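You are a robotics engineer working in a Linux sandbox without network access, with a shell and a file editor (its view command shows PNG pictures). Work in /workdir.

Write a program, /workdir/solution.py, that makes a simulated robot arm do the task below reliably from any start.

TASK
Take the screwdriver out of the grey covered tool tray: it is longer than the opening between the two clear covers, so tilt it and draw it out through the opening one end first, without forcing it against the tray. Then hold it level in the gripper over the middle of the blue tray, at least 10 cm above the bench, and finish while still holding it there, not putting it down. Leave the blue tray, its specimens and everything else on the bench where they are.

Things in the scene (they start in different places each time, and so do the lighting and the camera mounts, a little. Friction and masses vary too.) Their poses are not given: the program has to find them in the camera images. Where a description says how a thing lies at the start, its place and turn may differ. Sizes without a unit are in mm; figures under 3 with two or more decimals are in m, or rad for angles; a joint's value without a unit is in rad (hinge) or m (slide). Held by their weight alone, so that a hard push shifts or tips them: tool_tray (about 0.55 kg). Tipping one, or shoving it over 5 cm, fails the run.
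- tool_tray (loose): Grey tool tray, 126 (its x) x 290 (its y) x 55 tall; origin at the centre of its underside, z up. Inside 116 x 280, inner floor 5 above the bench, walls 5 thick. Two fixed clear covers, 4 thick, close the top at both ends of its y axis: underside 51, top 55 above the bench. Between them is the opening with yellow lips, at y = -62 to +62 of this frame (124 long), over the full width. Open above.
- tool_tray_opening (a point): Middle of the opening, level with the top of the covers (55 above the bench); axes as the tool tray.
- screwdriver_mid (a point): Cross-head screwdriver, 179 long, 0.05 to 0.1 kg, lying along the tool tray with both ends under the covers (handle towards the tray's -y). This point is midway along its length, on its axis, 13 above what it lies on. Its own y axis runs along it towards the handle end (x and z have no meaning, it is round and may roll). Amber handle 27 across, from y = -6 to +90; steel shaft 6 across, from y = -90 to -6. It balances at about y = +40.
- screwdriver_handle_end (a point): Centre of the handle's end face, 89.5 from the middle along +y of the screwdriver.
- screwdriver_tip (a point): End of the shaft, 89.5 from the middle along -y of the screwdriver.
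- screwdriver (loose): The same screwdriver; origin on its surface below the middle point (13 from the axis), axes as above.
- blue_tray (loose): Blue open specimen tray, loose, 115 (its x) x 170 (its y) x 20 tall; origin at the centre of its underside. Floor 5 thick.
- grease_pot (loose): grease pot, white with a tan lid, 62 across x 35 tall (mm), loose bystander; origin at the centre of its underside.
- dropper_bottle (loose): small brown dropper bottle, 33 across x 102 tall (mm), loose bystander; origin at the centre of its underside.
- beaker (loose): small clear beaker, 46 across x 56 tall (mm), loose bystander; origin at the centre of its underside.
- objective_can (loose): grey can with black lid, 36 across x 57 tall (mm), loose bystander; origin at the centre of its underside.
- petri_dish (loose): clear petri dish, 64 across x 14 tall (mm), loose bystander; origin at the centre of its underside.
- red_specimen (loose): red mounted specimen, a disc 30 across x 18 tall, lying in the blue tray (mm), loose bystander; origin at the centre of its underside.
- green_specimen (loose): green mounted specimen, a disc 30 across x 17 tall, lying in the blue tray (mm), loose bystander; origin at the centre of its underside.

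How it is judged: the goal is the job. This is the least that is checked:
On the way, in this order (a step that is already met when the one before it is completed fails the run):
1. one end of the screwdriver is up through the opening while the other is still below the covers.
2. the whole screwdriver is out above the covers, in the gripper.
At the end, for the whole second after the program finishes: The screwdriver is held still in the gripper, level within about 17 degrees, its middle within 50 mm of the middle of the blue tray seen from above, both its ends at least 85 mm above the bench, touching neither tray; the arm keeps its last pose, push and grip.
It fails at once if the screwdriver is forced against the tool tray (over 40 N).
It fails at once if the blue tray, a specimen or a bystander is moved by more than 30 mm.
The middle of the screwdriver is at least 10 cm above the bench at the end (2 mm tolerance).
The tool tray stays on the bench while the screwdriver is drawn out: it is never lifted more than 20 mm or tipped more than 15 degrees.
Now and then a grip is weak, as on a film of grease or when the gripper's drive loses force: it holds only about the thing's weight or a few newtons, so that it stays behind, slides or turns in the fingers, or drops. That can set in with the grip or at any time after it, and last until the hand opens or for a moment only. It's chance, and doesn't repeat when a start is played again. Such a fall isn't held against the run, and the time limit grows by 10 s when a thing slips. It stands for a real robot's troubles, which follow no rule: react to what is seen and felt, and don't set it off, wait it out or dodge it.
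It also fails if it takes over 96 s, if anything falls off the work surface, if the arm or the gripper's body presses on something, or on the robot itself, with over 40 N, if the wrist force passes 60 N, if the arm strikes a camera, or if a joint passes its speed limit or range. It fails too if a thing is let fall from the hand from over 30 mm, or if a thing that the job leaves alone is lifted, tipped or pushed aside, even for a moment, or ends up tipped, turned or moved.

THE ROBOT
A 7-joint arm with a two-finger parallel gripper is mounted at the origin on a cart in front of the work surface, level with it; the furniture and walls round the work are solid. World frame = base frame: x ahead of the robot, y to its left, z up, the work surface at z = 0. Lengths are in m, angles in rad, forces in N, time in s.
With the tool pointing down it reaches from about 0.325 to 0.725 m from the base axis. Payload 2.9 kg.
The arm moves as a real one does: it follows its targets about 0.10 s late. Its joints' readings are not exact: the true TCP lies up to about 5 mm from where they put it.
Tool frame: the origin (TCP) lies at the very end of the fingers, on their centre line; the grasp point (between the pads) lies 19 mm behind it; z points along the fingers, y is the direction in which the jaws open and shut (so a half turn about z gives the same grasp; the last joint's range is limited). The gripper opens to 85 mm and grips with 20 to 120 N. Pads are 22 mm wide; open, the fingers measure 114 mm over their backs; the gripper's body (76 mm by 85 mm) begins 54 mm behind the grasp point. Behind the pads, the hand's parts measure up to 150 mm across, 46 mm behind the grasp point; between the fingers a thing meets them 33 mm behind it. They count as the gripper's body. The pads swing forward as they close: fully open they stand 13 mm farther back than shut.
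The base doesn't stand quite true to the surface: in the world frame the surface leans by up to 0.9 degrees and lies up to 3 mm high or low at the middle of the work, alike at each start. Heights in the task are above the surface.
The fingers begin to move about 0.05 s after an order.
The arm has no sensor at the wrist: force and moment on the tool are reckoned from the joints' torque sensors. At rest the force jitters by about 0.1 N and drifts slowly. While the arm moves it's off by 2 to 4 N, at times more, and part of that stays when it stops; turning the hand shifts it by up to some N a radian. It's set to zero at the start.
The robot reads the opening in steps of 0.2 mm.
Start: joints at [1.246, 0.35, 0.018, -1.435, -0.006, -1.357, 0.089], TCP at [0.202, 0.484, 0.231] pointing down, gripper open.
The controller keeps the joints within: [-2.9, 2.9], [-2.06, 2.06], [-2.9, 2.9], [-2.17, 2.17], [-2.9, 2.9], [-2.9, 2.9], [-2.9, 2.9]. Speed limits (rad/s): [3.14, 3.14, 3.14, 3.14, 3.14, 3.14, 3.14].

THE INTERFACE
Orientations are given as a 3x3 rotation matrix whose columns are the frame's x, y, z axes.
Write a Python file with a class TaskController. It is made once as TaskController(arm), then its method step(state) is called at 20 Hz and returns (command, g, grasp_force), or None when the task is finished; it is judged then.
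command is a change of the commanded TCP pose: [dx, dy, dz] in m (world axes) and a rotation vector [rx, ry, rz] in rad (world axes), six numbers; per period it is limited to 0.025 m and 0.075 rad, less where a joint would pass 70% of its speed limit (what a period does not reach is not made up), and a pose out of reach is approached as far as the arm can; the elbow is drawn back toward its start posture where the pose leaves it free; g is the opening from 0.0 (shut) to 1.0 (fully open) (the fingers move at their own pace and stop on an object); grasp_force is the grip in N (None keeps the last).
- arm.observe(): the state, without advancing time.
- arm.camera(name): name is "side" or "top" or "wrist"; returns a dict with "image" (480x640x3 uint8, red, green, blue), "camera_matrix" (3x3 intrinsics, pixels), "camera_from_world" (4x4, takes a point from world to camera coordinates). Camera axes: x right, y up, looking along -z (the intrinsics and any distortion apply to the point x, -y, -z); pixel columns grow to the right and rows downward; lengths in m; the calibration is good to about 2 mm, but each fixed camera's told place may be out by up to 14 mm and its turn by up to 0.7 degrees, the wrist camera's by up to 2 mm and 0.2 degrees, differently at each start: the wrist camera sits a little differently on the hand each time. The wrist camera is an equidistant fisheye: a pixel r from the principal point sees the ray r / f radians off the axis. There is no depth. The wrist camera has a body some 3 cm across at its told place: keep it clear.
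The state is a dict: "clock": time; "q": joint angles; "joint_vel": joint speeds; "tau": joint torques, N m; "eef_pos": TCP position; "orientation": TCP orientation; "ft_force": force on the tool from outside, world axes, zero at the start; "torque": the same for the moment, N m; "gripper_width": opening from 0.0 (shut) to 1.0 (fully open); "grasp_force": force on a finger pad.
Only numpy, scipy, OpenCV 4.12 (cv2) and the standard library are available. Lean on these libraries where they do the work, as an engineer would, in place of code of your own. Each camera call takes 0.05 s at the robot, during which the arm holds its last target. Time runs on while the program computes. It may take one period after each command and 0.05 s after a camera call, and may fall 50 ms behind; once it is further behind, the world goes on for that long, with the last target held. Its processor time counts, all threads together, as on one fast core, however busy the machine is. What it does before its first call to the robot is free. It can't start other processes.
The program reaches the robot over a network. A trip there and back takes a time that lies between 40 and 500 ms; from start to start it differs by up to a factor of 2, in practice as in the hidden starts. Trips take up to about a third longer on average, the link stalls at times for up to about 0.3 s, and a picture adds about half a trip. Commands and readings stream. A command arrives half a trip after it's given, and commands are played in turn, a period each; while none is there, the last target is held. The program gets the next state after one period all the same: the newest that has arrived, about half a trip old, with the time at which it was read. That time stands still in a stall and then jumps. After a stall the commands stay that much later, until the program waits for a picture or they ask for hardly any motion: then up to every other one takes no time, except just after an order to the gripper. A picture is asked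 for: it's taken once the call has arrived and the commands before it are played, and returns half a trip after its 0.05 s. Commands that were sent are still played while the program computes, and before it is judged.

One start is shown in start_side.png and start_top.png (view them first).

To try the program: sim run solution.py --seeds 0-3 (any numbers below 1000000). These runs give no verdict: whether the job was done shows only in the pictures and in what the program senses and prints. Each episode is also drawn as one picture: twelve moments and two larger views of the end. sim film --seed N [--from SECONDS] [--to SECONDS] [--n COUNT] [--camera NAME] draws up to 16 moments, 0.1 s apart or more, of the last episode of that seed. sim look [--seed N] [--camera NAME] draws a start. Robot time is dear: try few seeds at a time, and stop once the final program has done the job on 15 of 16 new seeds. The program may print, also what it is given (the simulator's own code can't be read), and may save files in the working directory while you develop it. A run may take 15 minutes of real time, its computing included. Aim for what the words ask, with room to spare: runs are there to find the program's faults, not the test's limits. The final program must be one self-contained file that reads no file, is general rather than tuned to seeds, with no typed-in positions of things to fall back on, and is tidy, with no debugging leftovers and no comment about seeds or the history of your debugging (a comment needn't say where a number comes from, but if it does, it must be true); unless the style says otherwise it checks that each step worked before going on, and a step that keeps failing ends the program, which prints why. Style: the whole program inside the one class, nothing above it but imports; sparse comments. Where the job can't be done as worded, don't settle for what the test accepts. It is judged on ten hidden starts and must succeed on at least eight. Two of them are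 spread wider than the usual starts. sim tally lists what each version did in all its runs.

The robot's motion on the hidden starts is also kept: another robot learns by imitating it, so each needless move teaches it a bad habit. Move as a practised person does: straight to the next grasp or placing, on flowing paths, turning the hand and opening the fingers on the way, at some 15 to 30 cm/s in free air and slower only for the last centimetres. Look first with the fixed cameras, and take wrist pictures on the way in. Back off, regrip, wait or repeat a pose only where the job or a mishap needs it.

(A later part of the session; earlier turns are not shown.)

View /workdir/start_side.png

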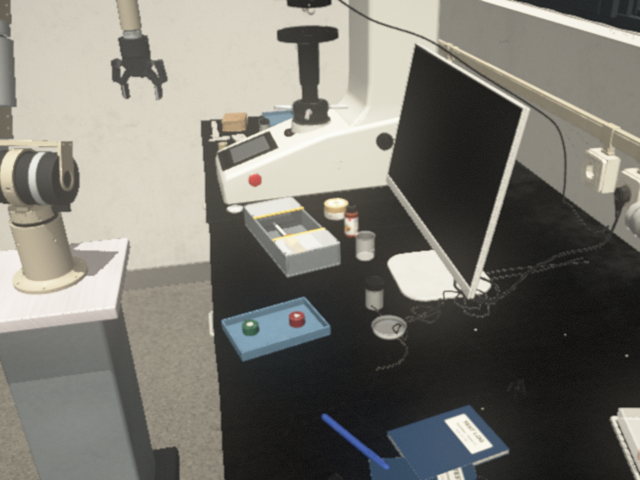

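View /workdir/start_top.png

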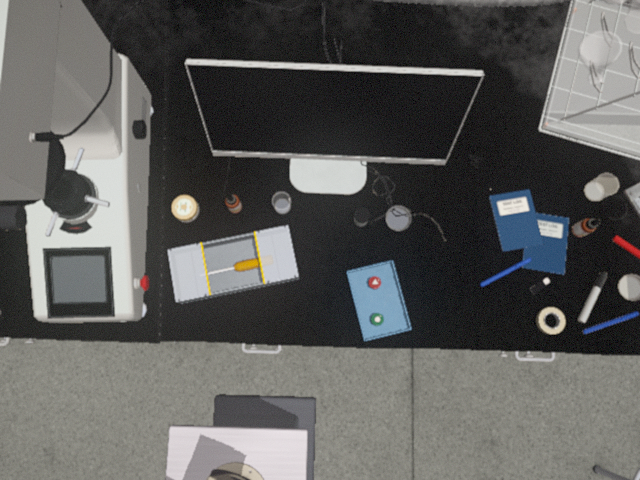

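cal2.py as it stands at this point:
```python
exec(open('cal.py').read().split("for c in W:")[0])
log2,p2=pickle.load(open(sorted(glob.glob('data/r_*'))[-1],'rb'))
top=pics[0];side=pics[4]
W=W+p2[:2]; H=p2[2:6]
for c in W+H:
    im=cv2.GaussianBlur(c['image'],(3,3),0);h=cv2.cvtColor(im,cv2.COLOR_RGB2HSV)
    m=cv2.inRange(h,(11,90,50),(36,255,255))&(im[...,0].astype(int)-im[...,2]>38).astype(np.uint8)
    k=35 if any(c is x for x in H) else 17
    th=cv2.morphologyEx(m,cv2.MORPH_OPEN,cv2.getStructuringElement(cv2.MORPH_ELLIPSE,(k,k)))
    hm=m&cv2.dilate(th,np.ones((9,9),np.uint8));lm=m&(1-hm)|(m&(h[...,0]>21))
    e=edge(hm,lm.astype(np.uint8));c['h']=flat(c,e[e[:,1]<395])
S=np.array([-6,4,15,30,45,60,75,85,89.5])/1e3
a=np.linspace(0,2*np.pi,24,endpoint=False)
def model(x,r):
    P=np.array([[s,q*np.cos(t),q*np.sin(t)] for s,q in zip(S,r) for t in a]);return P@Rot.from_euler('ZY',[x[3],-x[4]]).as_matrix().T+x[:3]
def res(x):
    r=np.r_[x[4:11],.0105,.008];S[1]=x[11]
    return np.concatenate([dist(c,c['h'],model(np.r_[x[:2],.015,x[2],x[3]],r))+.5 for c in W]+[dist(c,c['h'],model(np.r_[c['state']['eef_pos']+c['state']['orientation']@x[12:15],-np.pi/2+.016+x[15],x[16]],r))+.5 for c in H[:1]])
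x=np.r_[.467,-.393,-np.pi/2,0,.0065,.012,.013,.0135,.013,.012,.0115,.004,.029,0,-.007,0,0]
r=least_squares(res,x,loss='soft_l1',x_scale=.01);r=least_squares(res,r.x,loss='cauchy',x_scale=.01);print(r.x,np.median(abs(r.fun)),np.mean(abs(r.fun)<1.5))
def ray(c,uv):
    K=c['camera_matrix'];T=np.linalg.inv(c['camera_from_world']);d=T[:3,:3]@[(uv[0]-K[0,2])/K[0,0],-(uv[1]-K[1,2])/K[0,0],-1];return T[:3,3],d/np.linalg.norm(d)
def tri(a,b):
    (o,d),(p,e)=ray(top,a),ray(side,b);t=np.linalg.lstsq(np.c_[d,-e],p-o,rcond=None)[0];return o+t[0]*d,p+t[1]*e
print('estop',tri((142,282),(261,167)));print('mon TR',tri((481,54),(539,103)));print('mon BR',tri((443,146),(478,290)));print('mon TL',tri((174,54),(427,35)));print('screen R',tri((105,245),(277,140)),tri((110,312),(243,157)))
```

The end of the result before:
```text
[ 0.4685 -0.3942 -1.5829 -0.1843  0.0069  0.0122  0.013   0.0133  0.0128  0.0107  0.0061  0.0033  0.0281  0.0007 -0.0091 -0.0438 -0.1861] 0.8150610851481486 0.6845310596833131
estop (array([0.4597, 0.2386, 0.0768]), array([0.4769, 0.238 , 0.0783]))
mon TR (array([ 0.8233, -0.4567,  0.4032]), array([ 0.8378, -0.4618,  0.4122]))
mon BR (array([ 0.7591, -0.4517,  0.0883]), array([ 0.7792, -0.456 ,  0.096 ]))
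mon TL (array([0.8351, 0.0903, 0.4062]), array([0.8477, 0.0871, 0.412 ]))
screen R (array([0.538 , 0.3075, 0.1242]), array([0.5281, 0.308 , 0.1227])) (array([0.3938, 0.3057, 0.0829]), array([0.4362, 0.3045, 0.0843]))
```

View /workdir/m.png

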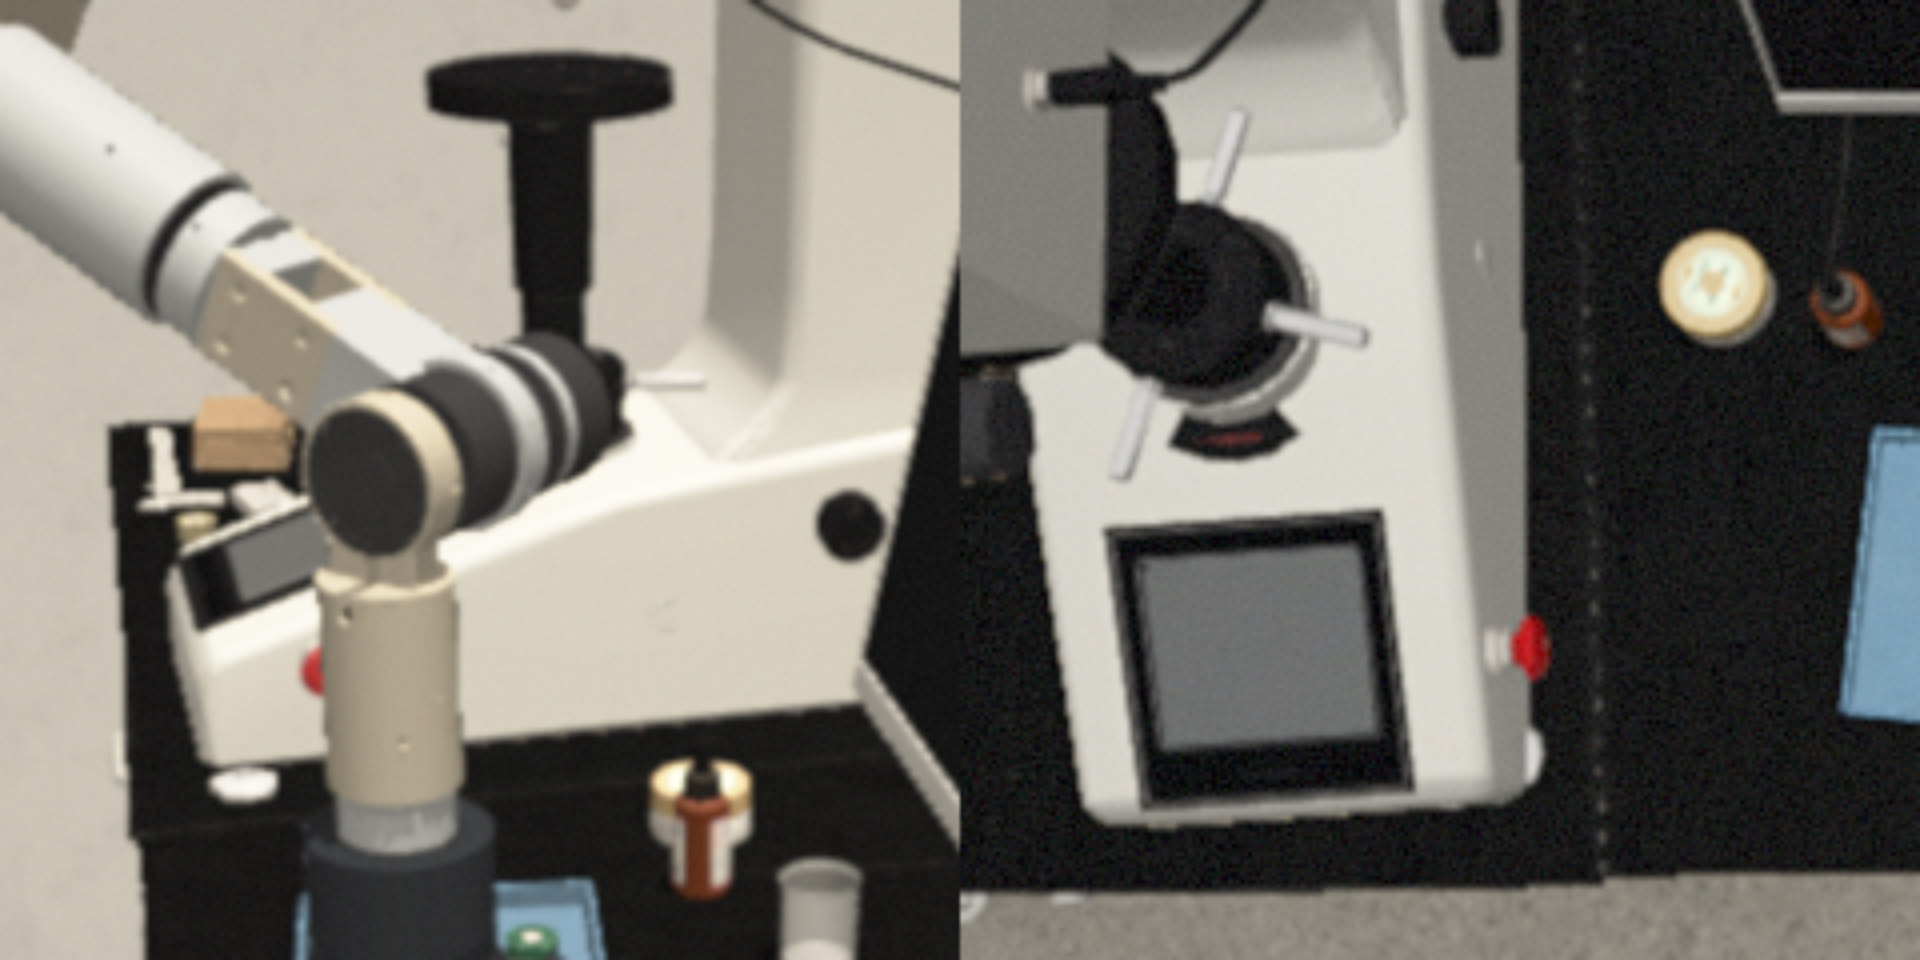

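```bash
cd /workdir; python3 - <<'E'
s=open('cal2.py').read().split("def ray")[0]
s=s.replace("x[2],x[3]]","x[2],0]").replace("x[15],x[16]","x[15]*0,0").replace("r=np.r_[x[4:11],.0105,.008]","r=np.r_[x[4:10],.0113,.0105,.008]")
s+='''
x=r.x
c=H[0];o=[]
for c,X in ((W[2],np.r_[x[:2],.015,x[2],0]),(W[5],np.r_[x[:2],.015,x[2],0]),(H[0],np.r_[H[0]['state']['eef_pos']+H[0]['state']['orientation']@x[12:15],-np.pi/2+.016,0])):
    q=proj(c,model(X,np.r_[x[4:10],.0113,.0105,.008]));rr=np.linalg.norm(q,axis=1,keepdims=True);K=c['camera_matrix'];uv=q*np.arctan(rr)/rr*K[0,0]+K[:2,2]
    im=cv2.resize(c['image'],None,fx=3,fy=3)
    cv2.polylines(im,[cv2.convexHull(((uv+.5)*3).astype(np.int32))],True,(0,0,255));o.append(im[300:1300,750:1250,::-1])
cv2.imwrite('m.png',np.hstack(o))
'''
open('cal3.py','w').write(s)
E
python3 cal3.py
```

View /workdir/m.png

```text
[ 0.4687 -0.3947 -1.5978 -0.0032  0.0072  0.0126 -0.0016  0.0128 -0.001   0.0117  0.0115  0.0047  0.0263 -0.0008 -0.0091  0.      0.    ] 1.3129721130687964 0.548721071863581
```

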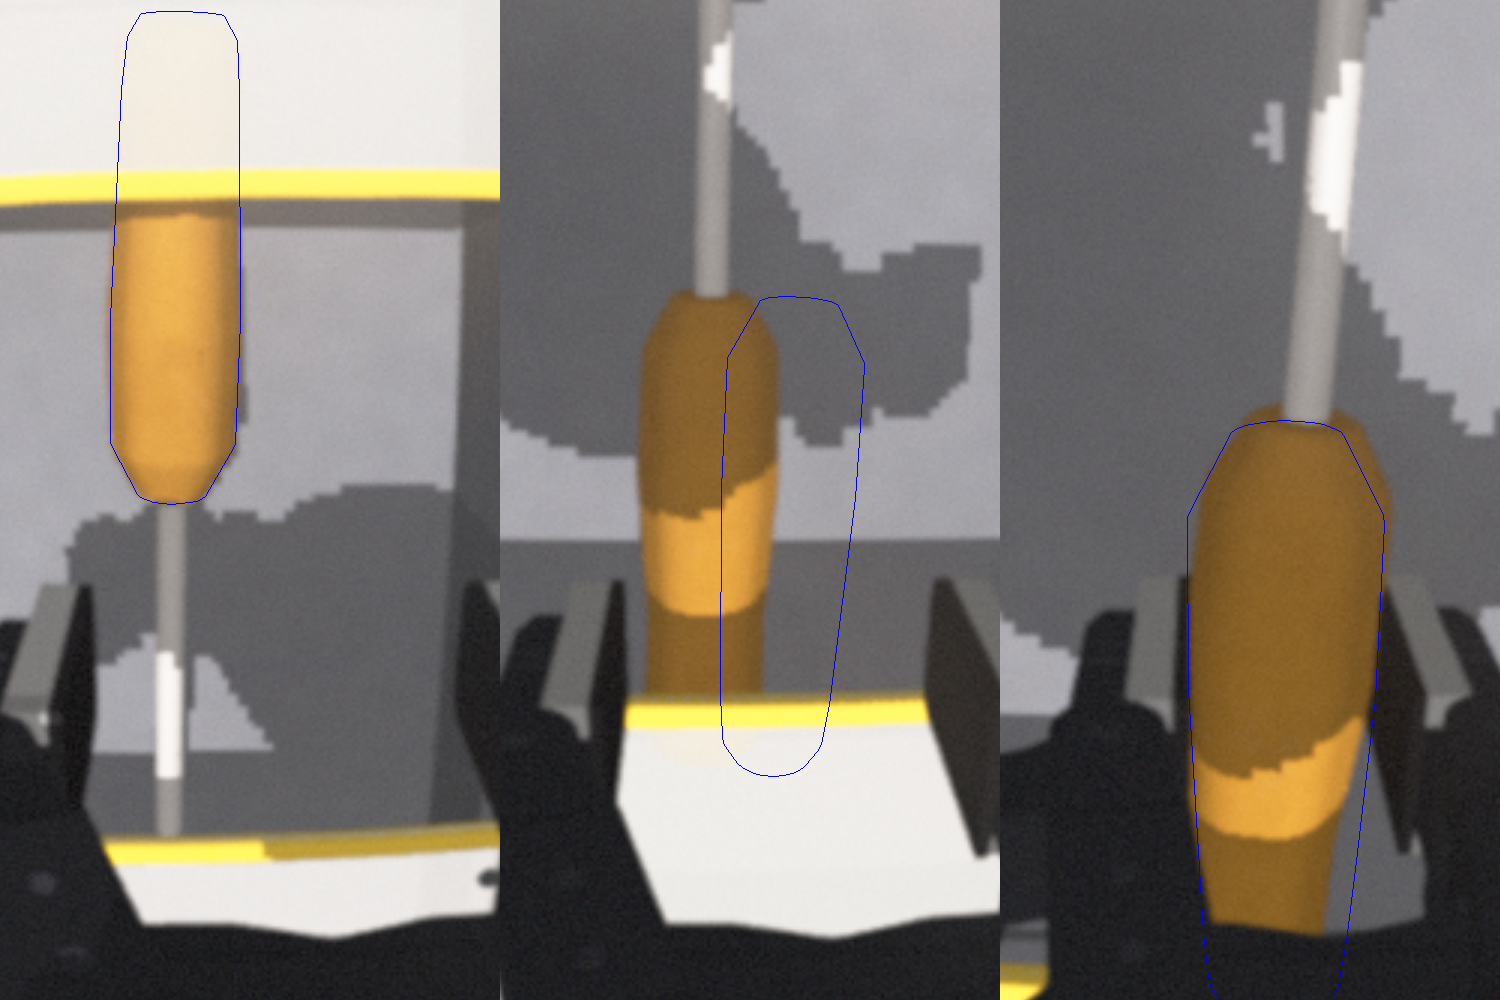

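```bash
cd /workdir; python3 - <<'E'
s=open('cal2.py').read().split("def res")[0]
s+='''
V=W+H[:1]
S=np.array([-6,4,15,30,45,60,75,85,89.5])/1e3
R=np.array([6.5,12,12.8,13.3,12.7,11.8,11.3,10.5,8])/1e3
# profile read out directly: tangent distance of each edge ray from the fitted axis
allp=[]
for c in V:
    T=np.linalg.inv(c['camera_from_world']);d=np.c_[c['h'][:,0],-c['h'][:,1],-np.ones(len(c['h']))]@T[:3,:3].T;d/=np.linalg.norm(d,axis=1,keepdims=True);o=T[:3,3]
    P=o+d*((.015-o[2])/d[:,2])[:,None]
    f=lambda x:dist(c,c['h'],model([x[0],x[1],.015,x[2],0],R))+.5
    r=least_squares(f,[np.median(P[:,0]),P[:,1].max()-.006,-1.57],loss='soft_l1',x_scale=.01);x=r.x
    print(x,np.median(abs(r.fun)),np.mean(abs(r.fun)<1.5))
    a_=np.array([np.cos(x[2]),np.sin(x[2]),0]);m=np.r_[x[:2],.015];n=np.cross(d,a_);nn=np.linalg.norm(n,axis=1);rho=abs((o-m)@n.T)/nn
    s_=(np.cross(o-m,d)*(-n)).sum(1)/nn**2*1
    s_=s_*np.sign(np.median(s_))
    print([(k,round(float(np.median(rho[abs(s_*1e3-k)<1.5])*1e3),1)) for k in range(-6,80,4) if (abs(s_*1e3-k)<1.5).any()])
'''
open('cal3.py','w').write(s)
E
python3 cal3.py
```

```text
[ 0.469  -0.3943 -1.5847] 0.3524423671803325 0.9550561797752809
[(-6, 3.2), (-2, 8.5), (2, 10.7), (6, 12.0), (10, 12.0), (14, 12.1), (18, 12.1), (22, 12.8), (26, 12.8), (30, 12.8), (34, 12.4), (38, 12.5), (42, 11.6), (46, 11.6), (50, 11.5), (54, 11.2), (58, 10.6)]
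[ 0.4688 -0.3942 -1.5863] 0.44925144112370285 0.9455445544554455
[(-6, 3.6), (-2, 8.6), (2, 10.9), (6, 11.6), (10, 12.3), (14, 12.2), (18, 12.7), (22, 12.7), (26, 12.6), (30, 12.5), (34, 12.5), (38, 12.4), (42, 12.1), (46, 11.6), (50, 11.5), (54, 10.8), (58, 10.7)]
[ 0.4687 -0.3941 -1.5885] 0.3607183710083431 1.0
[(-6, 6.2), (-2, 8.9), (2, 11.0), (6, 12.1), (10, 12.2), (14, 12.3), (18, 12.4), (22, 12.8), (26, 12.7), (30, 12.7), (34, 12.7), (38, 12.3), (42, 12.1), (46, 11.7), (50, 11.6), (54, 11.6)]
[ 0.4674 -0.3938 -1.5892] 0.4503735168822003 0.9565217391304348
[(-6, 3.8), (-2, 9.2), (2, 11.4), (6, 12.1), (10, 12.0), (14, 12.3), (18, 12.4), (22, 12.7), (26, 12.8), (30, 13.2), (34, 12.3), (38, 12.3), (42, 12.1), (46, 12.1), (50, 11.8), (54, 11.5), (58, 10.9), (62, 11.3), (66, 11.1), (70, 11.3), (74, 11.5)]
[ 0.4671 -0.3941 -1.5895] 0.33524796095773135 0.9744897959183674
[(-6, 4.1), (-2, 8.5), (2, 10.9), (6, 11.9), (10, 12.1), (14, 12.4), (18, 12.4), (22, 12.9), (26, 12.8), (30, 12.6), (34, 12.5), (38, 12.3), (42, 12.2), (46, 12.0), (50, 11.9), (54, 10.9), (58, 10.8), (62, 10.6), (66, 11.2)]
[ 0.4527 -0.3935 -1.5781] 0.5300859890016918 0.9577464788732394
[(-6, 3.9), (-2, 9.1), (2, 11.2), (6, 11.8), (10, 12.3), (14, 12.6), (18, 12.3), (22, 12.6), (26, 12.5), (30, 12.6), (34, 12.4), (38, 12.4), (42, 12.4), (46, 12.0), (50, 11.9), (54, 11.3), (58, 11.3), (62, 11.4), (66, 11.5), (70, 11.4), (74, 11.5)]
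[ 0.4671 -0.3943 -1.6162] 1.0975271727444076 0.6911764705882353
[(-6, 3.9), (-2, 9.0), (2, 11.3), (6, 12.2), (10, 12.4), (14, 12.6), (18, 12.8), (22, 12.8), (26, 12.8), (30, 12.7), (34, 12.4), (38, 12.2), (42, 12.0), (46, 11.7), (50, 11.6), (54, 11.4), (58, 10.3), (62, 10.2), (66, 9.9), (70, 8.4)]
```

```bash
cd /workdir; cat > solution.py <<'E'
import itertools

import cv2
import numpy as np
from scipy.ndimage import convolve1d, map_coordinates
from scipy.optimize import least_squares
from scipy.spatial.transform import Rotation


class TaskController:
    """Draws the screwdriver out handle first and holds it level over the blue tray.

    A pose is [x, y, z, yaw, pitch, roll] of a z-up frame; positive pitch raises its x axis.
    Hand: origin at the TCP, x towards the wrist camera. Screwdriver: origin at its middle,
    x towards the handle end. Tool tray: origin under its centre, x along its length.
    """

    class Mishap(Exception):
        pass

    DT = 0.05
    HALF_LENGTH, RADIUS, BALANCE = 0.0895, 0.013, 0.040
    FLOOR, TOP, LIP = 0.005, 0.055, 0.062
    # Two convex pieces of the handle, as (station, radius) in mm.
    PROFILE = (((-6, 6.8), (4, 12.2), (26, 13.1), (42, 12.5), (56, 11.6)),
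               ((50, 11.6), (82, 11.7), (87, 10.5), (89.5, 8.0)))
    DEPTH = 0.0085          # handle axis behind the fingertips
    AJAR = 0.042 / 0.085    # opening at which the fingers fit into the tray
    GRIP_FORCE = 70.0
    LOOK_HEIGHT, HOLD_HEIGHT = 0.15, 0.14
    MAX_TWIST = 2.6         # hand yaw from the arm's bearing that the last joint allows
    ATTEMPTS = 5

    def __init__(self, arm):
        self.arm = arm
        self.state = self.pose = None
        self.velocity = np.zeros(6)
        self.opening = 1.0
        self.tray = self.screw = self.blue = self.overview = None
        self.grip = None    # screwdriver in the hand frame, while it is held
        self.rest_force = np.zeros(3)
        ring = np.linspace(0, 2 * np.pi, 20, endpoint=False)
        self.handle_model = [
            np.array([[s, r * np.cos(a), r * np.sin(a)] for s, r in piece for a in ring]) / 1000
            for piece in self.PROFILE]
        self.lip_model = [
            np.array(list(itertools.product((side * self.LIP, side * (self.LIP + 0.004)),
                                            (-0.063, 0.063), (self.TOP - 0.004, self.TOP))))
            for side in (-1, 1)]
        self.program = self._run()

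    def step(self, state):
        self.state = state
        command = next(self.program, None)
        return None if command is None else (command, self.opening, self.GRIP_FORCE)

    # ---- The job

    def _run(self):
        self.pose = self._measured_pose()
        for attempt in range(self.ATTEMPTS):
            try:
                if self.blue is None:
                    self._survey()
                    yield from self._inspect_tray()
                else:
                    yield from self._find_again()
                yield from self._grasp()
                yield from self._present((yield from self._draw_out()))
                print("Holding the screwdriver level over the blue tray.")
                return
            except self.Mishap as mishap:
                print(f"Attempt {attempt + 1}, {self.state['clock']:.1f} s: {mishap}")
                yield from self._let_go()
        print(f"Stopping: the job failed {self.ATTEMPTS} times.")

    def _survey(self):
        view = self.overview = self._picture("top")
        blob = self._handle_blob(view)
        if blob is None:
            raise self.Mishap("no amber handle in the top picture")
        centre, yaw = self._blob_axis(view, blob, self.FLOOR + self.RADIUS)
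        lips = self._on_plane(view, self._pixels(view["warm"] & ~blob), self.TOP)[:, :2]
        lips = lips[np.linalg.norm(lips - centre[:2], axis=1) < 0.13]
        if len(lips) < 60:
            raise self.Mishap("no yellow lips round the handle in the top picture")
        middle, _, angle = cv2.minAreaRect(lips.astype(np.float32))
        yaw += (np.radians(angle) - yaw + np.pi / 4) % (np.pi / 2) - np.pi / 4
        if (centre[:2] - middle) @ [np.cos(yaw), np.sin(yaw)] < 0:
            yaw += np.pi
        self.tray = np.r_[middle, 0, yaw, 0, 0]
        self.blue = self._find_blue_tray(view)

    def _inspect_tray(self):
        yaw = self._hand_yaw(self.tray)
        yield from self._travel(self._lookout(self.tray, yaw))
        view = yield from self._wrist_picture()
        blob = self._handle_blob(view)
        if blob is None:
            raise self.Mishap("no handle in the wrist picture")
        rough = self.tray
        self.tray = self._fit_tray(view, blob)
        self.blue = self.blue + self.tray[:3] - rough[:3]
        height = self.tray[2] + self.FLOOR + self.RADIUS
        guess = self._handle_guess(view, blob, height, self.tray[3], from_front=True)
        self.screw, quality = self._fit(self.handle_model, [self._handle_edge(view, blob)],
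                                        guess, [0.02, 0.02, 1e-4, 0.3, 1e-3])
        if quality < 0.7:
            raise self.Mishap("the handle does not seem to lie flat in the tray")

    def _grasp(self):
        side = self._wrap(self._hand_yaw(self.screw) - self.screw[3])
        in_hand = np.linalg.inv(self._matrix([self._grasp_station(), 0, -self.DEPTH, side, 0, 0]))
        grasp = self._hand_for(self.screw, in_hand)
        self.opening = self.AJAR
        yield from self._glide((self._backed(grasp, 0.07), 0.18), (self._backed(grasp, 0.02), 0.15),
                               (grasp, 0.06))
        self.opening = 0.0
        yield from self._hold(7)
        self.grip = in_hand

    def _grasp_station(self):
        """The place along the handle nearest its balance point at which the hand clears the lips."""
        stations = np.arange(0.008, 0.076, 0.001)
        points = self._in_tray(self.screw, stations)
        if self._inside(points[np.argmin(abs(stations - self.BALANCE))]):
            upwards = self._matrix(self.screw)[:3, 2] @ self._matrix(self.tray)[:3, :3]
            at_lips = points[:, 0] + (self.TOP - points[:, 2]) * upwards[0] / upwards[2]
            stations = stations[abs(at_lips) < self.LIP - 0.026]
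            if not len(stations):
                raise self.Mishap("the handle lies out of reach under a cover")
        return stations[np.argmin(abs(stations - self.BALANCE))]

    def _draw_out(self):
        """Frees the handle end if need be, and returns the legs that bring the rest out."""
        if np.cos(self.screw[3] - self.tray[3]) < 0:
            self.tray[3] += np.pi
        tip, end = self._in_tray(self.screw, [-self.HALF_LENGTH, self.HALF_LENGTH])
        clear = self.LIP - 0.012
        low = self.FLOOR + self.RADIUS + 0.006
        legs = []
        if self._inside(end) and end[0] > clear - 0.004:
            pitch = min(self.screw[4], 0.0)
            slid = self._tray_waypoint(self.HALF_LENGTH, clear, low, pitch)
            yield from self._glide((self.pose + [0, 0, 0.005, 0, 0, 0], 0.06), (slid, 0.09))
            if (yield from self._slipped()):
                raise self.Mishap("the screwdriver slipped as it was slid along")
            self.screw = self._held_pose()
            tip, end = self._in_tray(self.screw, [-self.HALF_LENGTH, self.HALF_LENGTH])
            if end[0] > self.LIP - 0.005:
                raise self.Mishap("the handle end is still under the cover")
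        if self._inside(tip) and tip[0] < -clear:
            pitch = max(self.screw[4] + 0.05, 0.39)
            tip_at = max(tip[0], min(end[0], clear) - 2 * self.HALF_LENGTH * np.cos(pitch))
            legs = [(self._tray_waypoint(-self.HALF_LENGTH, tip_at, low - 0.006, pitch), 0.10),
                    (self._tray_waypoint(-self.HALF_LENGTH, 0.018 - self.LIP, low + 0.003,
                                         max(pitch, 0.48)), 0.13)]
            return legs + [(self._tray_waypoint(0, 0.045, self.HOLD_HEIGHT - 0.005, 0.15), 0.2)]
        lifted = np.r_[self.screw[:2], self.tray[2] + self.HOLD_HEIGHT, self.screw[3], 0, 0]
        return [(self.pose + [0, 0, 0.03, 0, 0, 0], 0.1), (self._hand_for(lifted, self.grip), 0.2)]

    def _present(self, legs):
        yield from self._glide(*legs, (self._final_pose(), 0.24))
        for _ in range(3):
            if not (yield from self._slipped()):
                held = self._held_pose()
                if (abs(held[4]) < 0.15 and np.linalg.norm(held[:2] - self.blue[:2]) < 0.035
                        and held[2] - self.blue[2] > 0.115):
                    return
            elif self.grip[2, 3] < 0.004 or abs(self.grip[2, 0]) > 0.5:
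                break
            yield from self._glide((self._final_pose(), 0.1))
        raise self.Mishap("the screwdriver does not stay level in the fingers")

    def _final_pose(self):
        bearing = np.arctan2(self.blue[1], self.blue[0])
        yaw = np.clip(self.pose[3], bearing - self.MAX_TWIST, bearing + self.MAX_TWIST)
        level = np.r_[self.blue + [0, 0, self.HOLD_HEIGHT], yaw + self._to_pose(self.grip)[3], 0, 0]
        return self._hand_for(level, self.grip)

    def _slipped(self):
        """Measures the screwdriver in the hand; true if it has moved there."""
        view = yield from self._wrist_picture()
        self._check_feel()
        blob = self._handle_blob(view, self.pose[2] + self.DEPTH)
        if blob is None:
            raise self.Mishap("no handle between the fingers")
        hand, before = self._matrix(self.pose), self._to_pose(self.grip)
        edges = [self._handle_edge(view, blob)]
        best = (before, 0.0)
        for turn in (0, -0.5, 0.5):
            fit = self._fit(self.handle_model, edges, before + [0, 0, 0, 0, turn, 0],
                            [0.03, 0.002, 0.008, 0.05, 0.5], hand)
            best = max(best, fit, key=lambda f: f[1])
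            if best[1] > 0.8:
                break
        if best[1] < 0.55:
            raise self.Mishap("the handle's place in the fingers is unclear")
        pads = np.array([0, 0, self.DEPTH, 1])
        shift = np.linalg.inv(self._matrix(best[0])) @ pads - np.linalg.inv(self.grip) @ pads
        self.grip = self._matrix(best[0])
        return np.linalg.norm(shift) > 0.007 or abs(best[0][4] - before[4]) > 0.12

    # ---- Recovery

    def _let_go(self):
        """Lays down what is still held, opens the fingers and backs away."""
        grip, self.grip = self.grip, None
        for share in (0.75, 0.5, 0.25):
            yield self._command(self.pose + share * self.velocity, track=False)
        self.velocity[:] = 0
        if grip is not None and self.state["gripper_width"] > 0.2:
            yield from self._lay_down(grip)
        if self.tray is not None and self.pose[2] < self.tray[2] + self.LOOK_HEIGHT - 0.03:
            if self.opening < self.AJAR:
                self.opening = self.AJAR
                yield from self._hold(6)
            rise = self.tray[2] + self.LOOK_HEIGHT - self.pose[2]
            yield from self._glide((self._backed(self.pose, rise / 2), 0.15),
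                                   (np.r_[self.pose[:2], self.pose[2] + rise, self.pose[3], 0, 0], 0.2),
                                   guarded=False)
        self.opening = 1.0

    def _lay_down(self, grip):
        held = self._to_pose(self._matrix(self.pose) @ grip)
        ends = self._in_tray(held, [-self.HALF_LENGTH, self.HALF_LENGTH])
        legs, rest = [], self.tray[2] + self.RADIUS + 0.003
        if any(self._inside(end) for end in ends):
            flat = np.r_[held[:2], rest + self.FLOOR, held[3], 0, 0]
            overhang = self._in_tray(flat, [self.HALF_LENGTH])[0, 0] - self.LIP + 0.008
            if not self._inside(ends[1]):
                flat[:2] -= max(overhang, 0) * np.array([np.cos(held[3]), np.sin(held[3])])
                legs = [(self._hand_for(np.r_[flat[:2], flat[2] + 0.033, held[3], 0.39, 0], grip), 0.1)]
        else:
            flat = np.r_[self._free_spot(held), rest, held[3], 0, 0]
            legs = [(self._hand_for(flat + [0, 0, self.HOLD_HEIGHT - self.RADIUS, 0, 0, 0], grip), 0.2),
                    (self._hand_for(flat + [0, 0, 0.025, 0, 0, 0], grip), 0.15)]
        down = self._hand_for(flat, grip)
        down[2] = max(down[2], flat[2] - self.DEPTH)
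        try:
            yield from self._glide(*legs, (down, 0.06))
        except self.Mishap as mishap:
            print(f"Laying down ended early: {mishap}")

    def _free_spot(self, held):
        """The nearest patch of bare bench that has room for the screwdriver and the fingers."""
        view = self.overview
        bright = cv2.GaussianBlur(view["image"], (5, 5), 0).max(axis=2)
        offsets = np.array(list(itertools.product(np.arange(-0.3, 0.3, 0.01), repeat=2)))
        spots = held[:2] + offsets
        spots = spots[abs(np.linalg.norm(spots, axis=1) - 0.52) < 0.1]
        shift = self.tray[:2] * 0

        def sample(image, xy):
            uv = self._to_pixels(view, np.c_[xy - shift, np.zeros(len(xy))])
            return map_coordinates(image, uv.T[::-1], order=0)

        bench = np.percentile(sample(bright, spots), 25)
        room = cv2.distanceTransform((bright < bench + 30).astype(np.uint8), cv2.DIST_L2, 3)
        room *= view["origin"][2] / view["focal"]
        axis = np.array([np.cos(held[3]), np.sin(held[3])])
        clearance = np.min([sample(room, spots + s * axis) for s in np.linspace(-0.07, 0.09, 7)], axis=0)
        score = np.minimum(clearance, 0.07) - 0.05 * np.linalg.norm(spots - held[:2], axis=1)
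        return spots[np.argmax(score)]

    def _find_again(self):
        """Finds the screwdriver however it lies, from two wrist pictures taken side by side."""
        view, blob = yield from self._search()
        edges = [self._handle_edge(view, blob)]
        screw, _ = self._fit_anyhow(view, blob, edges)
        for _ in range(3):
            across = np.array([-np.sin(screw[3]), np.cos(screw[3]), 0])
            handle = self._points(screw, [[self.BALANCE - 0.015, 0, 0]])[0]
            aside = -0.035 * np.sign((view["origin"] - handle) @ across) * across
            yield from self._travel(self._lookout(handle + aside, self._hand_yaw(screw)))
            view = yield from self._wrist_picture()
            blob = self._handle_blob(view)
            if blob is None:
                break
            edges = [edges[-1], self._handle_edge(view, blob)]
            screw, quality = self._fit_anyhow(view, blob, edges)
            tip, end = self._in_tray(screw, [-self.HALF_LENGTH, self.HALF_LENGTH])
            if quality > 0.7 and min(tip[2], end[2] - 0.008) > -0.006:
                if self._inside(tip) or self._inside(end):
                    self.tray = self._fit_tray(view, blob)
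                self.screw = screw
                return
        raise self.Mishap("could not make out how the screwdriver lies")

    def _search(self):
        places = [None, self.tray, self.blue]
        for place in places:
            if place is not None:
                yield from self._travel(self._lookout(place, self.pose[3]))
            for name in ("wrist", "top", "side"):
                view = (yield from self._wrist_picture()) if name == "wrist" else self._picture(name)
                blob = self._handle_blob(view)
                if blob is not None and name != "wrist":
                    centre, yaw = self._blob_axis(view, blob, self.tray[2] + 0.03)
                    yield from self._travel(self._lookout(centre, self._hand_yaw(np.r_[centre, yaw])))
                    view = yield from self._wrist_picture()
                    blob = self._handle_blob(view)
                if blob is not None:
                    return view, blob
        raise self.Mishap("the screwdriver is not in sight")

    # ---- Motion

    def _command(self, pose, track=True):
        turn = self._matrix(pose)[:3, :3] @ self._matrix(self.pose)[:3, :3].T
        command = np.r_[pose[:3] - self.pose[:3], Rotation.from_matrix(turn).as_rotvec()]
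        if track:
            self.velocity = pose - self.pose
        self.pose = pose
        return command

    def _hold(self, periods):
        for _ in range(periods):
            yield self._command(self.pose)

    def _glide(self, *legs, blend=4, turn_rate=0.7, guarded=True):
        """Runs through (pose, speed) legs without stopping, rounding the corners."""
        poses = np.array([self.pose] + [pose for pose, _ in legs])
        moves = np.diff(poses, axis=0)
        spans = np.maximum(np.linalg.norm(moves[:, :3], axis=1) / [speed for _, speed in legs],
                           np.linalg.norm(moves[:, 3:], axis=1) / turn_rate)
        knots = np.r_[0, np.cumsum(spans + 1e-6)] / self.DT
        ticks = np.arange(1 - blend, np.ceil(knots[-1]) + blend + 1)
        path = np.column_stack([np.interp(ticks, knots, column) for column in poses.T])
        window = np.hanning(2 * blend + 3)[1:-1]
        self.rest_force = self.state["ft_force"]
        for pose in convolve1d(path, window / window.sum(), axis=0, mode="nearest"):
            if guarded:
                self._check_feel()
            yield self._command(pose)

    def _travel(self, goal):
        """A move in free air, bowed outwards where it would pass too near the base."""
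        line = np.linspace(self.pose, goal, 9)[1:]
        reach = np.linalg.norm(line[:-1, :2], axis=1, keepdims=True)
        line[:-1, :2] *= np.maximum(1, 0.36 / reach)
        yield from self._glide(*[(pose, 0.28) for pose in line], blend=6, turn_rate=1.2)

    def _check_feel(self):
        if np.linalg.norm(self.state["ft_force"] - self.rest_force) > 16:
            raise self.Mishap("the hand met something")
        if self.grip is not None and self.state["gripper_width"] < 0.2:
            raise self.Mishap("the screwdriver is no longer between the fingers")

    def _measured_pose(self):
        frame = np.eye(4)
        frame[:3, :3] = self.state["orientation"] * [1, -1, -1]
        frame[:3, 3] = self.state["eef_pos"]
        return self._unwound(self._to_pose(frame))

    # ---- Geometry

    @staticmethod
    def _wrap(angle):
        return (angle + np.pi) % (2 * np.pi) - np.pi

    @staticmethod
    def _matrix(pose):
        frame = np.eye(4)
        frame[:3, :3] = Rotation.from_euler("ZYX", [pose[3], -pose[4], pose[5]]).as_matrix()
        frame[:3, 3] = pose[:3]
        return frame

    @staticmethod
    def _to_pose(frame):
        return np.r_[frame[:3, 3], Rotation.from_matrix(frame[:3, :3]).as_euler("ZYX") * [1, -1, 1]]

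    def _points(self, pose, points):
        frame = self._matrix(pose)
        return np.asarray(points) @ frame[:3, :3].T + frame[:3, 3]

    def _unwound(self, pose):
        bearing = np.arctan2(pose[1], pose[0])
        return np.r_[pose[:3], bearing + self._wrap(pose[3] - bearing), pose[4:]]

    def _hand_yaw(self, pose):
        """Of the two hand yaws along the given pose's x axis, the nearer one the wrist can take."""
        bearing = np.arctan2(pose[1], pose[0])
        twists = self._wrap(pose[3] - bearing + np.array([0, np.pi]))
        yaws = bearing + twists[abs(twists) < self.MAX_TWIST]
        return yaws[np.argmin(abs(yaws - self.pose[3]))]

    def _hand_for(self, screw, grip):
        return self._unwound(self._to_pose(self._matrix(screw) @ np.linalg.inv(grip)))

    def _held_pose(self):
        return self._to_pose(self._matrix(self.pose) @ self.grip)

    def _backed(self, hand, distance):
        return np.r_[self._points(hand, [[0, 0, distance]])[0], hand[3:]]

    def _lookout(self, point, yaw):
        """The hand pose that shows the point in the middle of the wrist picture."""
        return np.r_[point[:2] - 0.033 * np.array([np.cos(yaw), np.sin(yaw)]),
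                     self.tray[2] + self.LOOK_HEIGHT, yaw, 0, 0]

    def _in_tray(self, screw, stations):
        points = self._points(screw, np.outer(stations, [1, 0, 0]))
        return (points - self.tray[:3]) @ self._matrix(self.tray)[:3, :3]

    def _inside(self, point):
        return abs(point[0]) < 0.145 and abs(point[1]) < 0.063 and point[2] < self.TOP - 0.003

    def _tray_waypoint(self, station, along, height, pitch):
        """The hand pose that puts a station of the screwdriver at a place on the tray's centre plane."""
        middle = [along - station * np.cos(pitch), 0, height - station * np.sin(pitch)]
        return self._hand_for(np.r_[self._points(self.tray, [middle])[0], self.tray[3], pitch, 0], self.grip)

    # ---- Vision

    def _picture(self, name):
        shot = self.arm.camera(name)
        self.state = self.arm.observe()
        placed = np.linalg.inv(shot["camera_from_world"])
        image = cv2.GaussianBlur(shot["image"], (3, 3), 0)
        hsv = cv2.cvtColor(image, cv2.COLOR_RGB2HSV)
        warm = (cv2.inRange(hsv, (11, 90, 50), (36, 255, 255)) > 0) & (
            image[..., 0].astype(int) - image[..., 2] > 38)
        return dict(image=image, hsv=hsv, warm=warm, fisheye=name == "wrist", origin=placed[:3, 3],
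                    axes=placed[:3, :3] * [1, -1, -1], focal=shot["camera_matrix"][0, 0],
                    centre=shot["camera_matrix"][:2, 2])

    def _wrist_picture(self):
        """Also takes up any difference between the commanded and the true hand pose."""
        view = self._picture("wrist")
        for _ in range(4):
            if abs(self.state["joint_vel"]).max() < 0.04:
                break
            yield from self._hold(1)
        self.pose = self._measured_pose()
        return view

    @staticmethod
    def _pixels(mask):
        return np.argwhere(mask)[:, ::-1].astype(float)

    @staticmethod
    def _undistort(view, pixels):
        flat = (pixels - view["centre"]) / view["focal"]
        if view["fisheye"]:
            angle = np.linalg.norm(flat, axis=1, keepdims=True) + 1e-9
            flat = flat * np.tan(angle) / angle
        return flat

    @staticmethod
    def _project(view, points):
        local = (points - view["origin"]) @ view["axes"]
        return local[:, :2] / local[:, 2:]

    def _to_pixels(self, view, points):
        flat = self._project(view, points)
        if view["fisheye"]:
            radius = np.linalg.norm(flat, axis=1, keepdims=True) + 1e-9
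            flat = flat * np.arctan(radius) / radius
        return flat * view["focal"] + view["centre"]

    def _on_plane(self, view, pixels, height):
        rays = np.c_[self._undistort(view, pixels), np.ones(len(pixels))] @ view["axes"].T
        return view["origin"] + rays * (height - view["origin"][2]) / rays[:, 2:]

    @staticmethod
    def _near(mask, pixels):
        return cv2.distanceTransform((~mask).astype(np.uint8), cv2.DIST_L2, 5) <= pixels

    def _find_blue_tray(self, view):
        mask = cv2.inRange(view["hsv"], (92, 45, 70), (116, 255, 255))
        mask = cv2.morphologyEx(mask, cv2.MORPH_OPEN, np.ones((3, 3), np.uint8))
        found = []
        for contour in cv2.findContours(mask, cv2.RETR_EXTERNAL, cv2.CHAIN_APPROX_SIMPLE)[0]:
            if cv2.contourArea(contour) > 1500:
                rim = self._on_plane(view, contour[:, 0], 0.02)[:, :2].astype(np.float32)
                middle, size, _ = cv2.minAreaRect(rim)
                misfit = abs(np.sort(size) - [0.115, 0.170]).sum()
                if misfit < 0.04 and np.linalg.norm(middle) < 0.8:
                    found.append((misfit, middle))
        if not found:
            raise self.Mishap("no blue tray in the top picture")
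        return np.r_[min(found)[1], 0]

    def _handle_blob(self, view, height=0.03):
        """The mask of the handle: amber, and too thick to be a lip."""
        scale = view["focal"] * abs(view["axes"][2, 2]) / (view["origin"][2] - height)
        core = ~self._near(~view["warm"], 0.0065 * scale)
        count, labels, stats, centres = cv2.connectedComponentsWithStats(core.astype(np.uint8))
        found = []
        for i in range(1, count):
            hue, saturation, _ = np.median(view["hsv"][labels == i], axis=0)
            area = stats[i, cv2.CC_STAT_AREA] / scale ** 2
            reach = np.linalg.norm(self._on_plane(view, centres[i:i + 1], height)[0, :2])
            if 14.5 < hue < 28 and saturation > 120 and 1e-4 < area < 3e-3 and 0.3 < reach < 0.78:
                found.append((area * saturation, i))
        if not found:
            return None
        return view["warm"] & self._near(labels == max(found)[1], 0.009 * scale)

    def _blob_axis(self, view, blob, height):
        points = self._on_plane(view, self._pixels(blob), height)
        axis = np.linalg.eigh(np.cov(points[:, :2].T))[1][:, 1]
        return points.mean(axis=0), np.arctan2(axis[1], axis[0])

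    def _handle_guess(self, view, blob, height, roughly, from_front):
        centre, yaw = self._blob_axis(view, blob, height)
        if np.cos(yaw - roughly) < 0:
            yaw += np.pi
        axis = np.array([np.cos(yaw), np.sin(yaw), 0])
        along = (self._on_plane(view, self._pixels(blob), height) - centre) @ axis
        middle = along.min() + 0.007 if from_front else along.max() - self.HALF_LENGTH
        return np.r_[centre + middle * axis, yaw, 0, 0]

    def _edge(self, view, mask, unwanted):
        edge = mask & self._near(~mask, 1) & ~self._near(unwanted, 3)
        pixels = self._pixels(edge[:395])   # the gripper's body fills the rows below
        return view, self._undistort(view, pixels[::len(pixels) // 400 + 1])

    def _handle_edge(self, view, blob):
        hue = view["hsv"][..., 0]
        lips = view["warm"] & (~blob | (hue > np.median(hue[blob]) + 4))
        lips = cv2.morphologyEx(lips.astype(np.uint8), cv2.MORPH_OPEN, np.ones((3, 3), np.uint8))
        return self._edge(view, blob, lips > 0)

    def _fit(self, model, edges, guess, spread, frame=np.eye(4)):
        """Fits the outline of convex pieces to edge points; returns the pose and the share matched."""
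        def misses(change):
            placed = frame @ self._matrix(guess + np.r_[change, 0])
            result = []
            for view, points in edges:
                distances = []
                for piece in model:
                    flat = self._project(view, piece @ placed[:3, :3].T + placed[:3, 3])
                    hull = flat[cv2.convexHull(flat.astype(np.float32), returnPoints=False)[:, 0]]
                    normals = (np.roll(hull, -1, axis=0) - hull)[:, ::-1] * [1, -1]
                    normals /= np.linalg.norm(normals, axis=1, keepdims=True)
                    distances.append((points @ normals.T - (hull * normals).sum(axis=1)).max(axis=1))
                result.append(np.min(distances, axis=0) * view["focal"] + 0.5)
            return np.concatenate(result)

        if min(len(points) for _, points in edges) < 30:
            return guess, 0.0
        change = least_squares(lambda x: np.r_[np.arcsinh(misses(x)), x / spread], np.zeros(5),
                               x_scale=[0.01, 0.01, 0.01, 0.2, 0.2], ftol=1e-3, max_nfev=25).x
        return guess + np.r_[change, 0], np.mean(abs(misses(change)) < 1.5)

    def _fit_tray(self, view, blob):
        lips = view["warm"] & ~blob
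        pixels = self._pixels(lips)
        local = (self._on_plane(view, pixels, self.tray[2] + self.TOP)
                 - self.tray[:3]) @ self._matrix(self.tray)[:3, :3]
        near = (abs(local[:, :2]) < 0.11).all(axis=1)
        lips[tuple(pixels[~near].astype(int).T[::-1])] = False
        guess = self.tray.copy()
        if near.sum() > 100:
            low, high = np.percentile(local[near, :2], [0.5, 99.5], axis=0)
            guess[:3] = self._points(self.tray, [np.r_[(low + high) / 2 * (high - low > 0.115), 0]])[0]
        tray, quality = self._fit(self.lip_model, [self._edge(view, lips, blob)], guess,
                                  [0.01, 0.01, 0.005, 0.1, 1e-4])
        if quality < 0.6:
            raise self.Mishap("the tray's lips are unclear in the wrist picture")
        return np.r_[tray[:4], 0, 0]

    def _fit_anyhow(self, view, blob, edges):
        """Tries the handle both ways round; the visible shaft helps to tell them apart."""
        height = self.tray[2] + 0.03
        _, yaw = self._blob_axis(view, blob, height)
        grey = view["hsv"][..., 2].astype(float)
        found = []
        for roughly, from_front in itertools.product((yaw, yaw + np.pi), (True, False)):
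            guess = self._handle_guess(view, blob, height, roughly, from_front)
            screw, quality = self._fit(self.handle_model, edges, guess, [0.03, 0.03, 0.02, 0.3, 0.2])
            lines = [self._points(screw, [[s, offset, 0] for s in np.linspace(-0.04, -0.01, 8)])
                     for offset in (-0.007, 0, 0.007)]
            left, shaft, right = [map_coordinates(grey, self._to_pixels(view, line).T[::-1], order=1)
                                  for line in lines]
            contrast = np.median(shaft - np.maximum(left, right))
            found.append((quality + 0.2 * np.clip(contrast / 30, 0, 1), quality, screw))
        _, quality, screw = max(found, key=lambda f: f[0])
        return screw, quality
E
cat > mkdev.py <<'E'
import sys
hook=open(sys.argv[1]).read() if len(sys.argv)>1 else ''
open('dev.py','w').write(open('solution.py').read()+'''
import pickle, time, traceback
np.set_printoptions(precision=4,suppress=True,linewidth=200)
Base=TaskController
class Arm:
    def __init__(s,a): s.a=a; s.pics=[]
    def observe(s): return s.a.observe()
    def camera(s,n):
        c=s.a.camera(n); s.pics.append(dict(c,name=n,state=s.a.observe())); return c
class TaskController(Base):
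    def __init__(s,arm):
        super().__init__(Arm(arm)); s.log=[]; s.cum=np.zeros(3); s.notes=[]
    def _fit(s,model,edges,guess,spread,frame=np.eye(4)):
        t=time.process_time(); r=super()._fit(model,edges,guess,spread,frame)
        s.notes.append((len(s.arm.pics)-1,model is s.lip_model,frame@s._matrix(r[0])))
        print('  t%.1f'%s.state['clock'],'lip' if model is s.lip_model else 'hdl',len(edges),r[0][:5],'d',(r[0]-guess)[:5],'q%.2f %dms'%(r[1],(time.process_time()-t)*1e3)); return r
    def hook(s,r): return r
    def step(s,st):
        try: r=s.hook(super().step(st))
        except Exception: traceback.print_exc(); print(traceback.format_exc()); r=None
        s.log.append((st,s.pose.copy(),s.opening,s.grip is not None))
        if r is None:
            H=[l[0] for l in s.log if l[3]][14:]
            if H: print('  width',min(h['gripper_width'] for h in H).__round__(3),max(h['gripper_width'] for h in H).__round__(3),'force',round(min(h['grasp_force'] for h in H),1),'qmax',np.max([abs(l[0]['q']) for l in s.log],0).round(2),'blue',s.blue)
            pickle.dump((s.log,s.arm.pics,s.notes),open('/workdir/data/d_%d.pkl'%int(time.time()*1000),'wb'))
        else: s.cum+=r[0][:3]
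        return r
'''+hook)
E
cat > off.py <<'E'
import cv2,numpy as np,pickle,glob
from solution import TaskController as T
np.set_printoptions(precision=4,suppress=True,linewidth=200)
log,pics=pickle.load(open(sorted(glob.glob('data/q_*'))[-1],'rb'))
class A:
    def camera(s,n): return s.c
    def observe(s): return None
a=A();t=T(a)
for i in list(range(1,7))+list(range(8,32)):
    a.c=dict(pics[0],image=cv2.imread(f'pics/look_{i}.png')[...,::-1].copy())
    try: t._survey();print(i,t.tray[:2],np.degrees(t._wrap(t.tray[3])).round(1),t.blue[:2],np.median(t.overview['hsv'][t._handle_blob(t.overview)],0))
    except t.Mishap as e: print(i,e)
E
python3 off.py
```

```text
1 [ 0.4378 -0.1095] -107.0 [ 0.552  -0.4023] [ 23. 244. 194.]
2 [ 0.4526 -0.3732] -89.9 [0.5028 0.0065] [ 23. 242. 188.]
3 [ 0.4255 -0.0119] -102.4 [ 0.5538 -0.3539] [ 23. 247. 197.]
4 [ 0.4231 -0.3583] -87.0 [ 0.4951 -0.0741] [ 23. 241. 187.]
5 [ 0.4469 -0.1013] -103.0 [ 0.5415 -0.3844] [ 24. 249. 213.]
6 [ 0.4054 -0.2419] -96.9 [0.5952 0.0319] [ 23.  246.5 205. ]
8 [0.4983 0.0152] -100.9 [ 0.5112 -0.4272] [ 22. 206. 192.]
9 [ 0.476  -0.0394] -107.4 [ 0.4604 -0.4313] [ 23. 242. 198.]
10 [ 0.5025 -0.3368] -102.9 [ 0.5546 -0.0147] [ 23. 245. 189.]
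11 [ 0.5161 -0.274 ] -97.5 [0.6208 0.1232] [ 22. 196. 187.]
12 [ 0.5121 -0.2984] -79.8 [ 0.4433 -0.0149] [ 23. 245. 195.]
13 [ 0.454  -0.0949] -104.8 [ 0.5633 -0.3549] [ 22. 199. 205.]
14 [ 0.5508 -0.3024] -95.6 [0.48   0.0142] [ 23. 245. 195.]
15 [ 0.4335 -0.0628] -94.1 [ 0.5433 -0.3924] [ 21. 204. 195.]
16 [ 0.5187 -0.3069] -108.7 [ 0.5952 -0.0003] [ 23.  244.5 194.5]
17 [ 0.5088 -0.3417] -103.8 [ 0.4656 -0.0466] [ 23.  239.5 186. ]
18 [ 0.4281 -0.3344] -89.1 [ 0.5589 -0.061 ] [ 20. 157. 162.]
19 [ 0.5593 -0.0386] -105.6 [ 0.5049 -0.4026] [ 22. 185. 189.]
20 [ 0.3864 -0.2747] -87.0 [0.5598 0.0744] [ 23. 251. 209.]
21 [ 0.5711 -0.0016] -105.2 [ 0.4731 -0.3408] [ 23. 245. 200.]
22 [ 0.4172 -0.2557] -91.1 [0.5584 0.0662] [ 24. 249. 213.]
23 [ 0.5438 -0.0713] -96.4 [ 0.5365 -0.3492] [ 22. 194. 195.]
24 [0.5371 0.0337] -84.3 [ 0.5472 -0.2926] [ 23.  218.5 201. ]
25 [ 0.5296 -0.1975] -97.6 [0.4517 0.1157] [ 23.  244.  187.5]
26 [ 0.4479 -0.033 ] -101.1 [ 0.5565 -0.2945] [ 23. 243. 194.]
27 [ 0.4137 -0.0716] -98.5 [ 0.5323 -0.2539] [ 23. 248. 193.]
28 [ 0.5742 -0.0699] -89.0 [ 0.4793 -0.3418] [ 22. 193. 173.]
29 [ 0.4773 -0.3261] -92.2 [0.5446 0.0641] [ 23.  242.5 189. ]
30 [ 0.4889 -0.2064] -96.3 [0.4166 0.078 ] [ 24.  245.5 207. ]
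31 [ 0.4961 -0.314 ] -98.6 [ 0.504  -0.0163] [ 23. 242. 185.]
```

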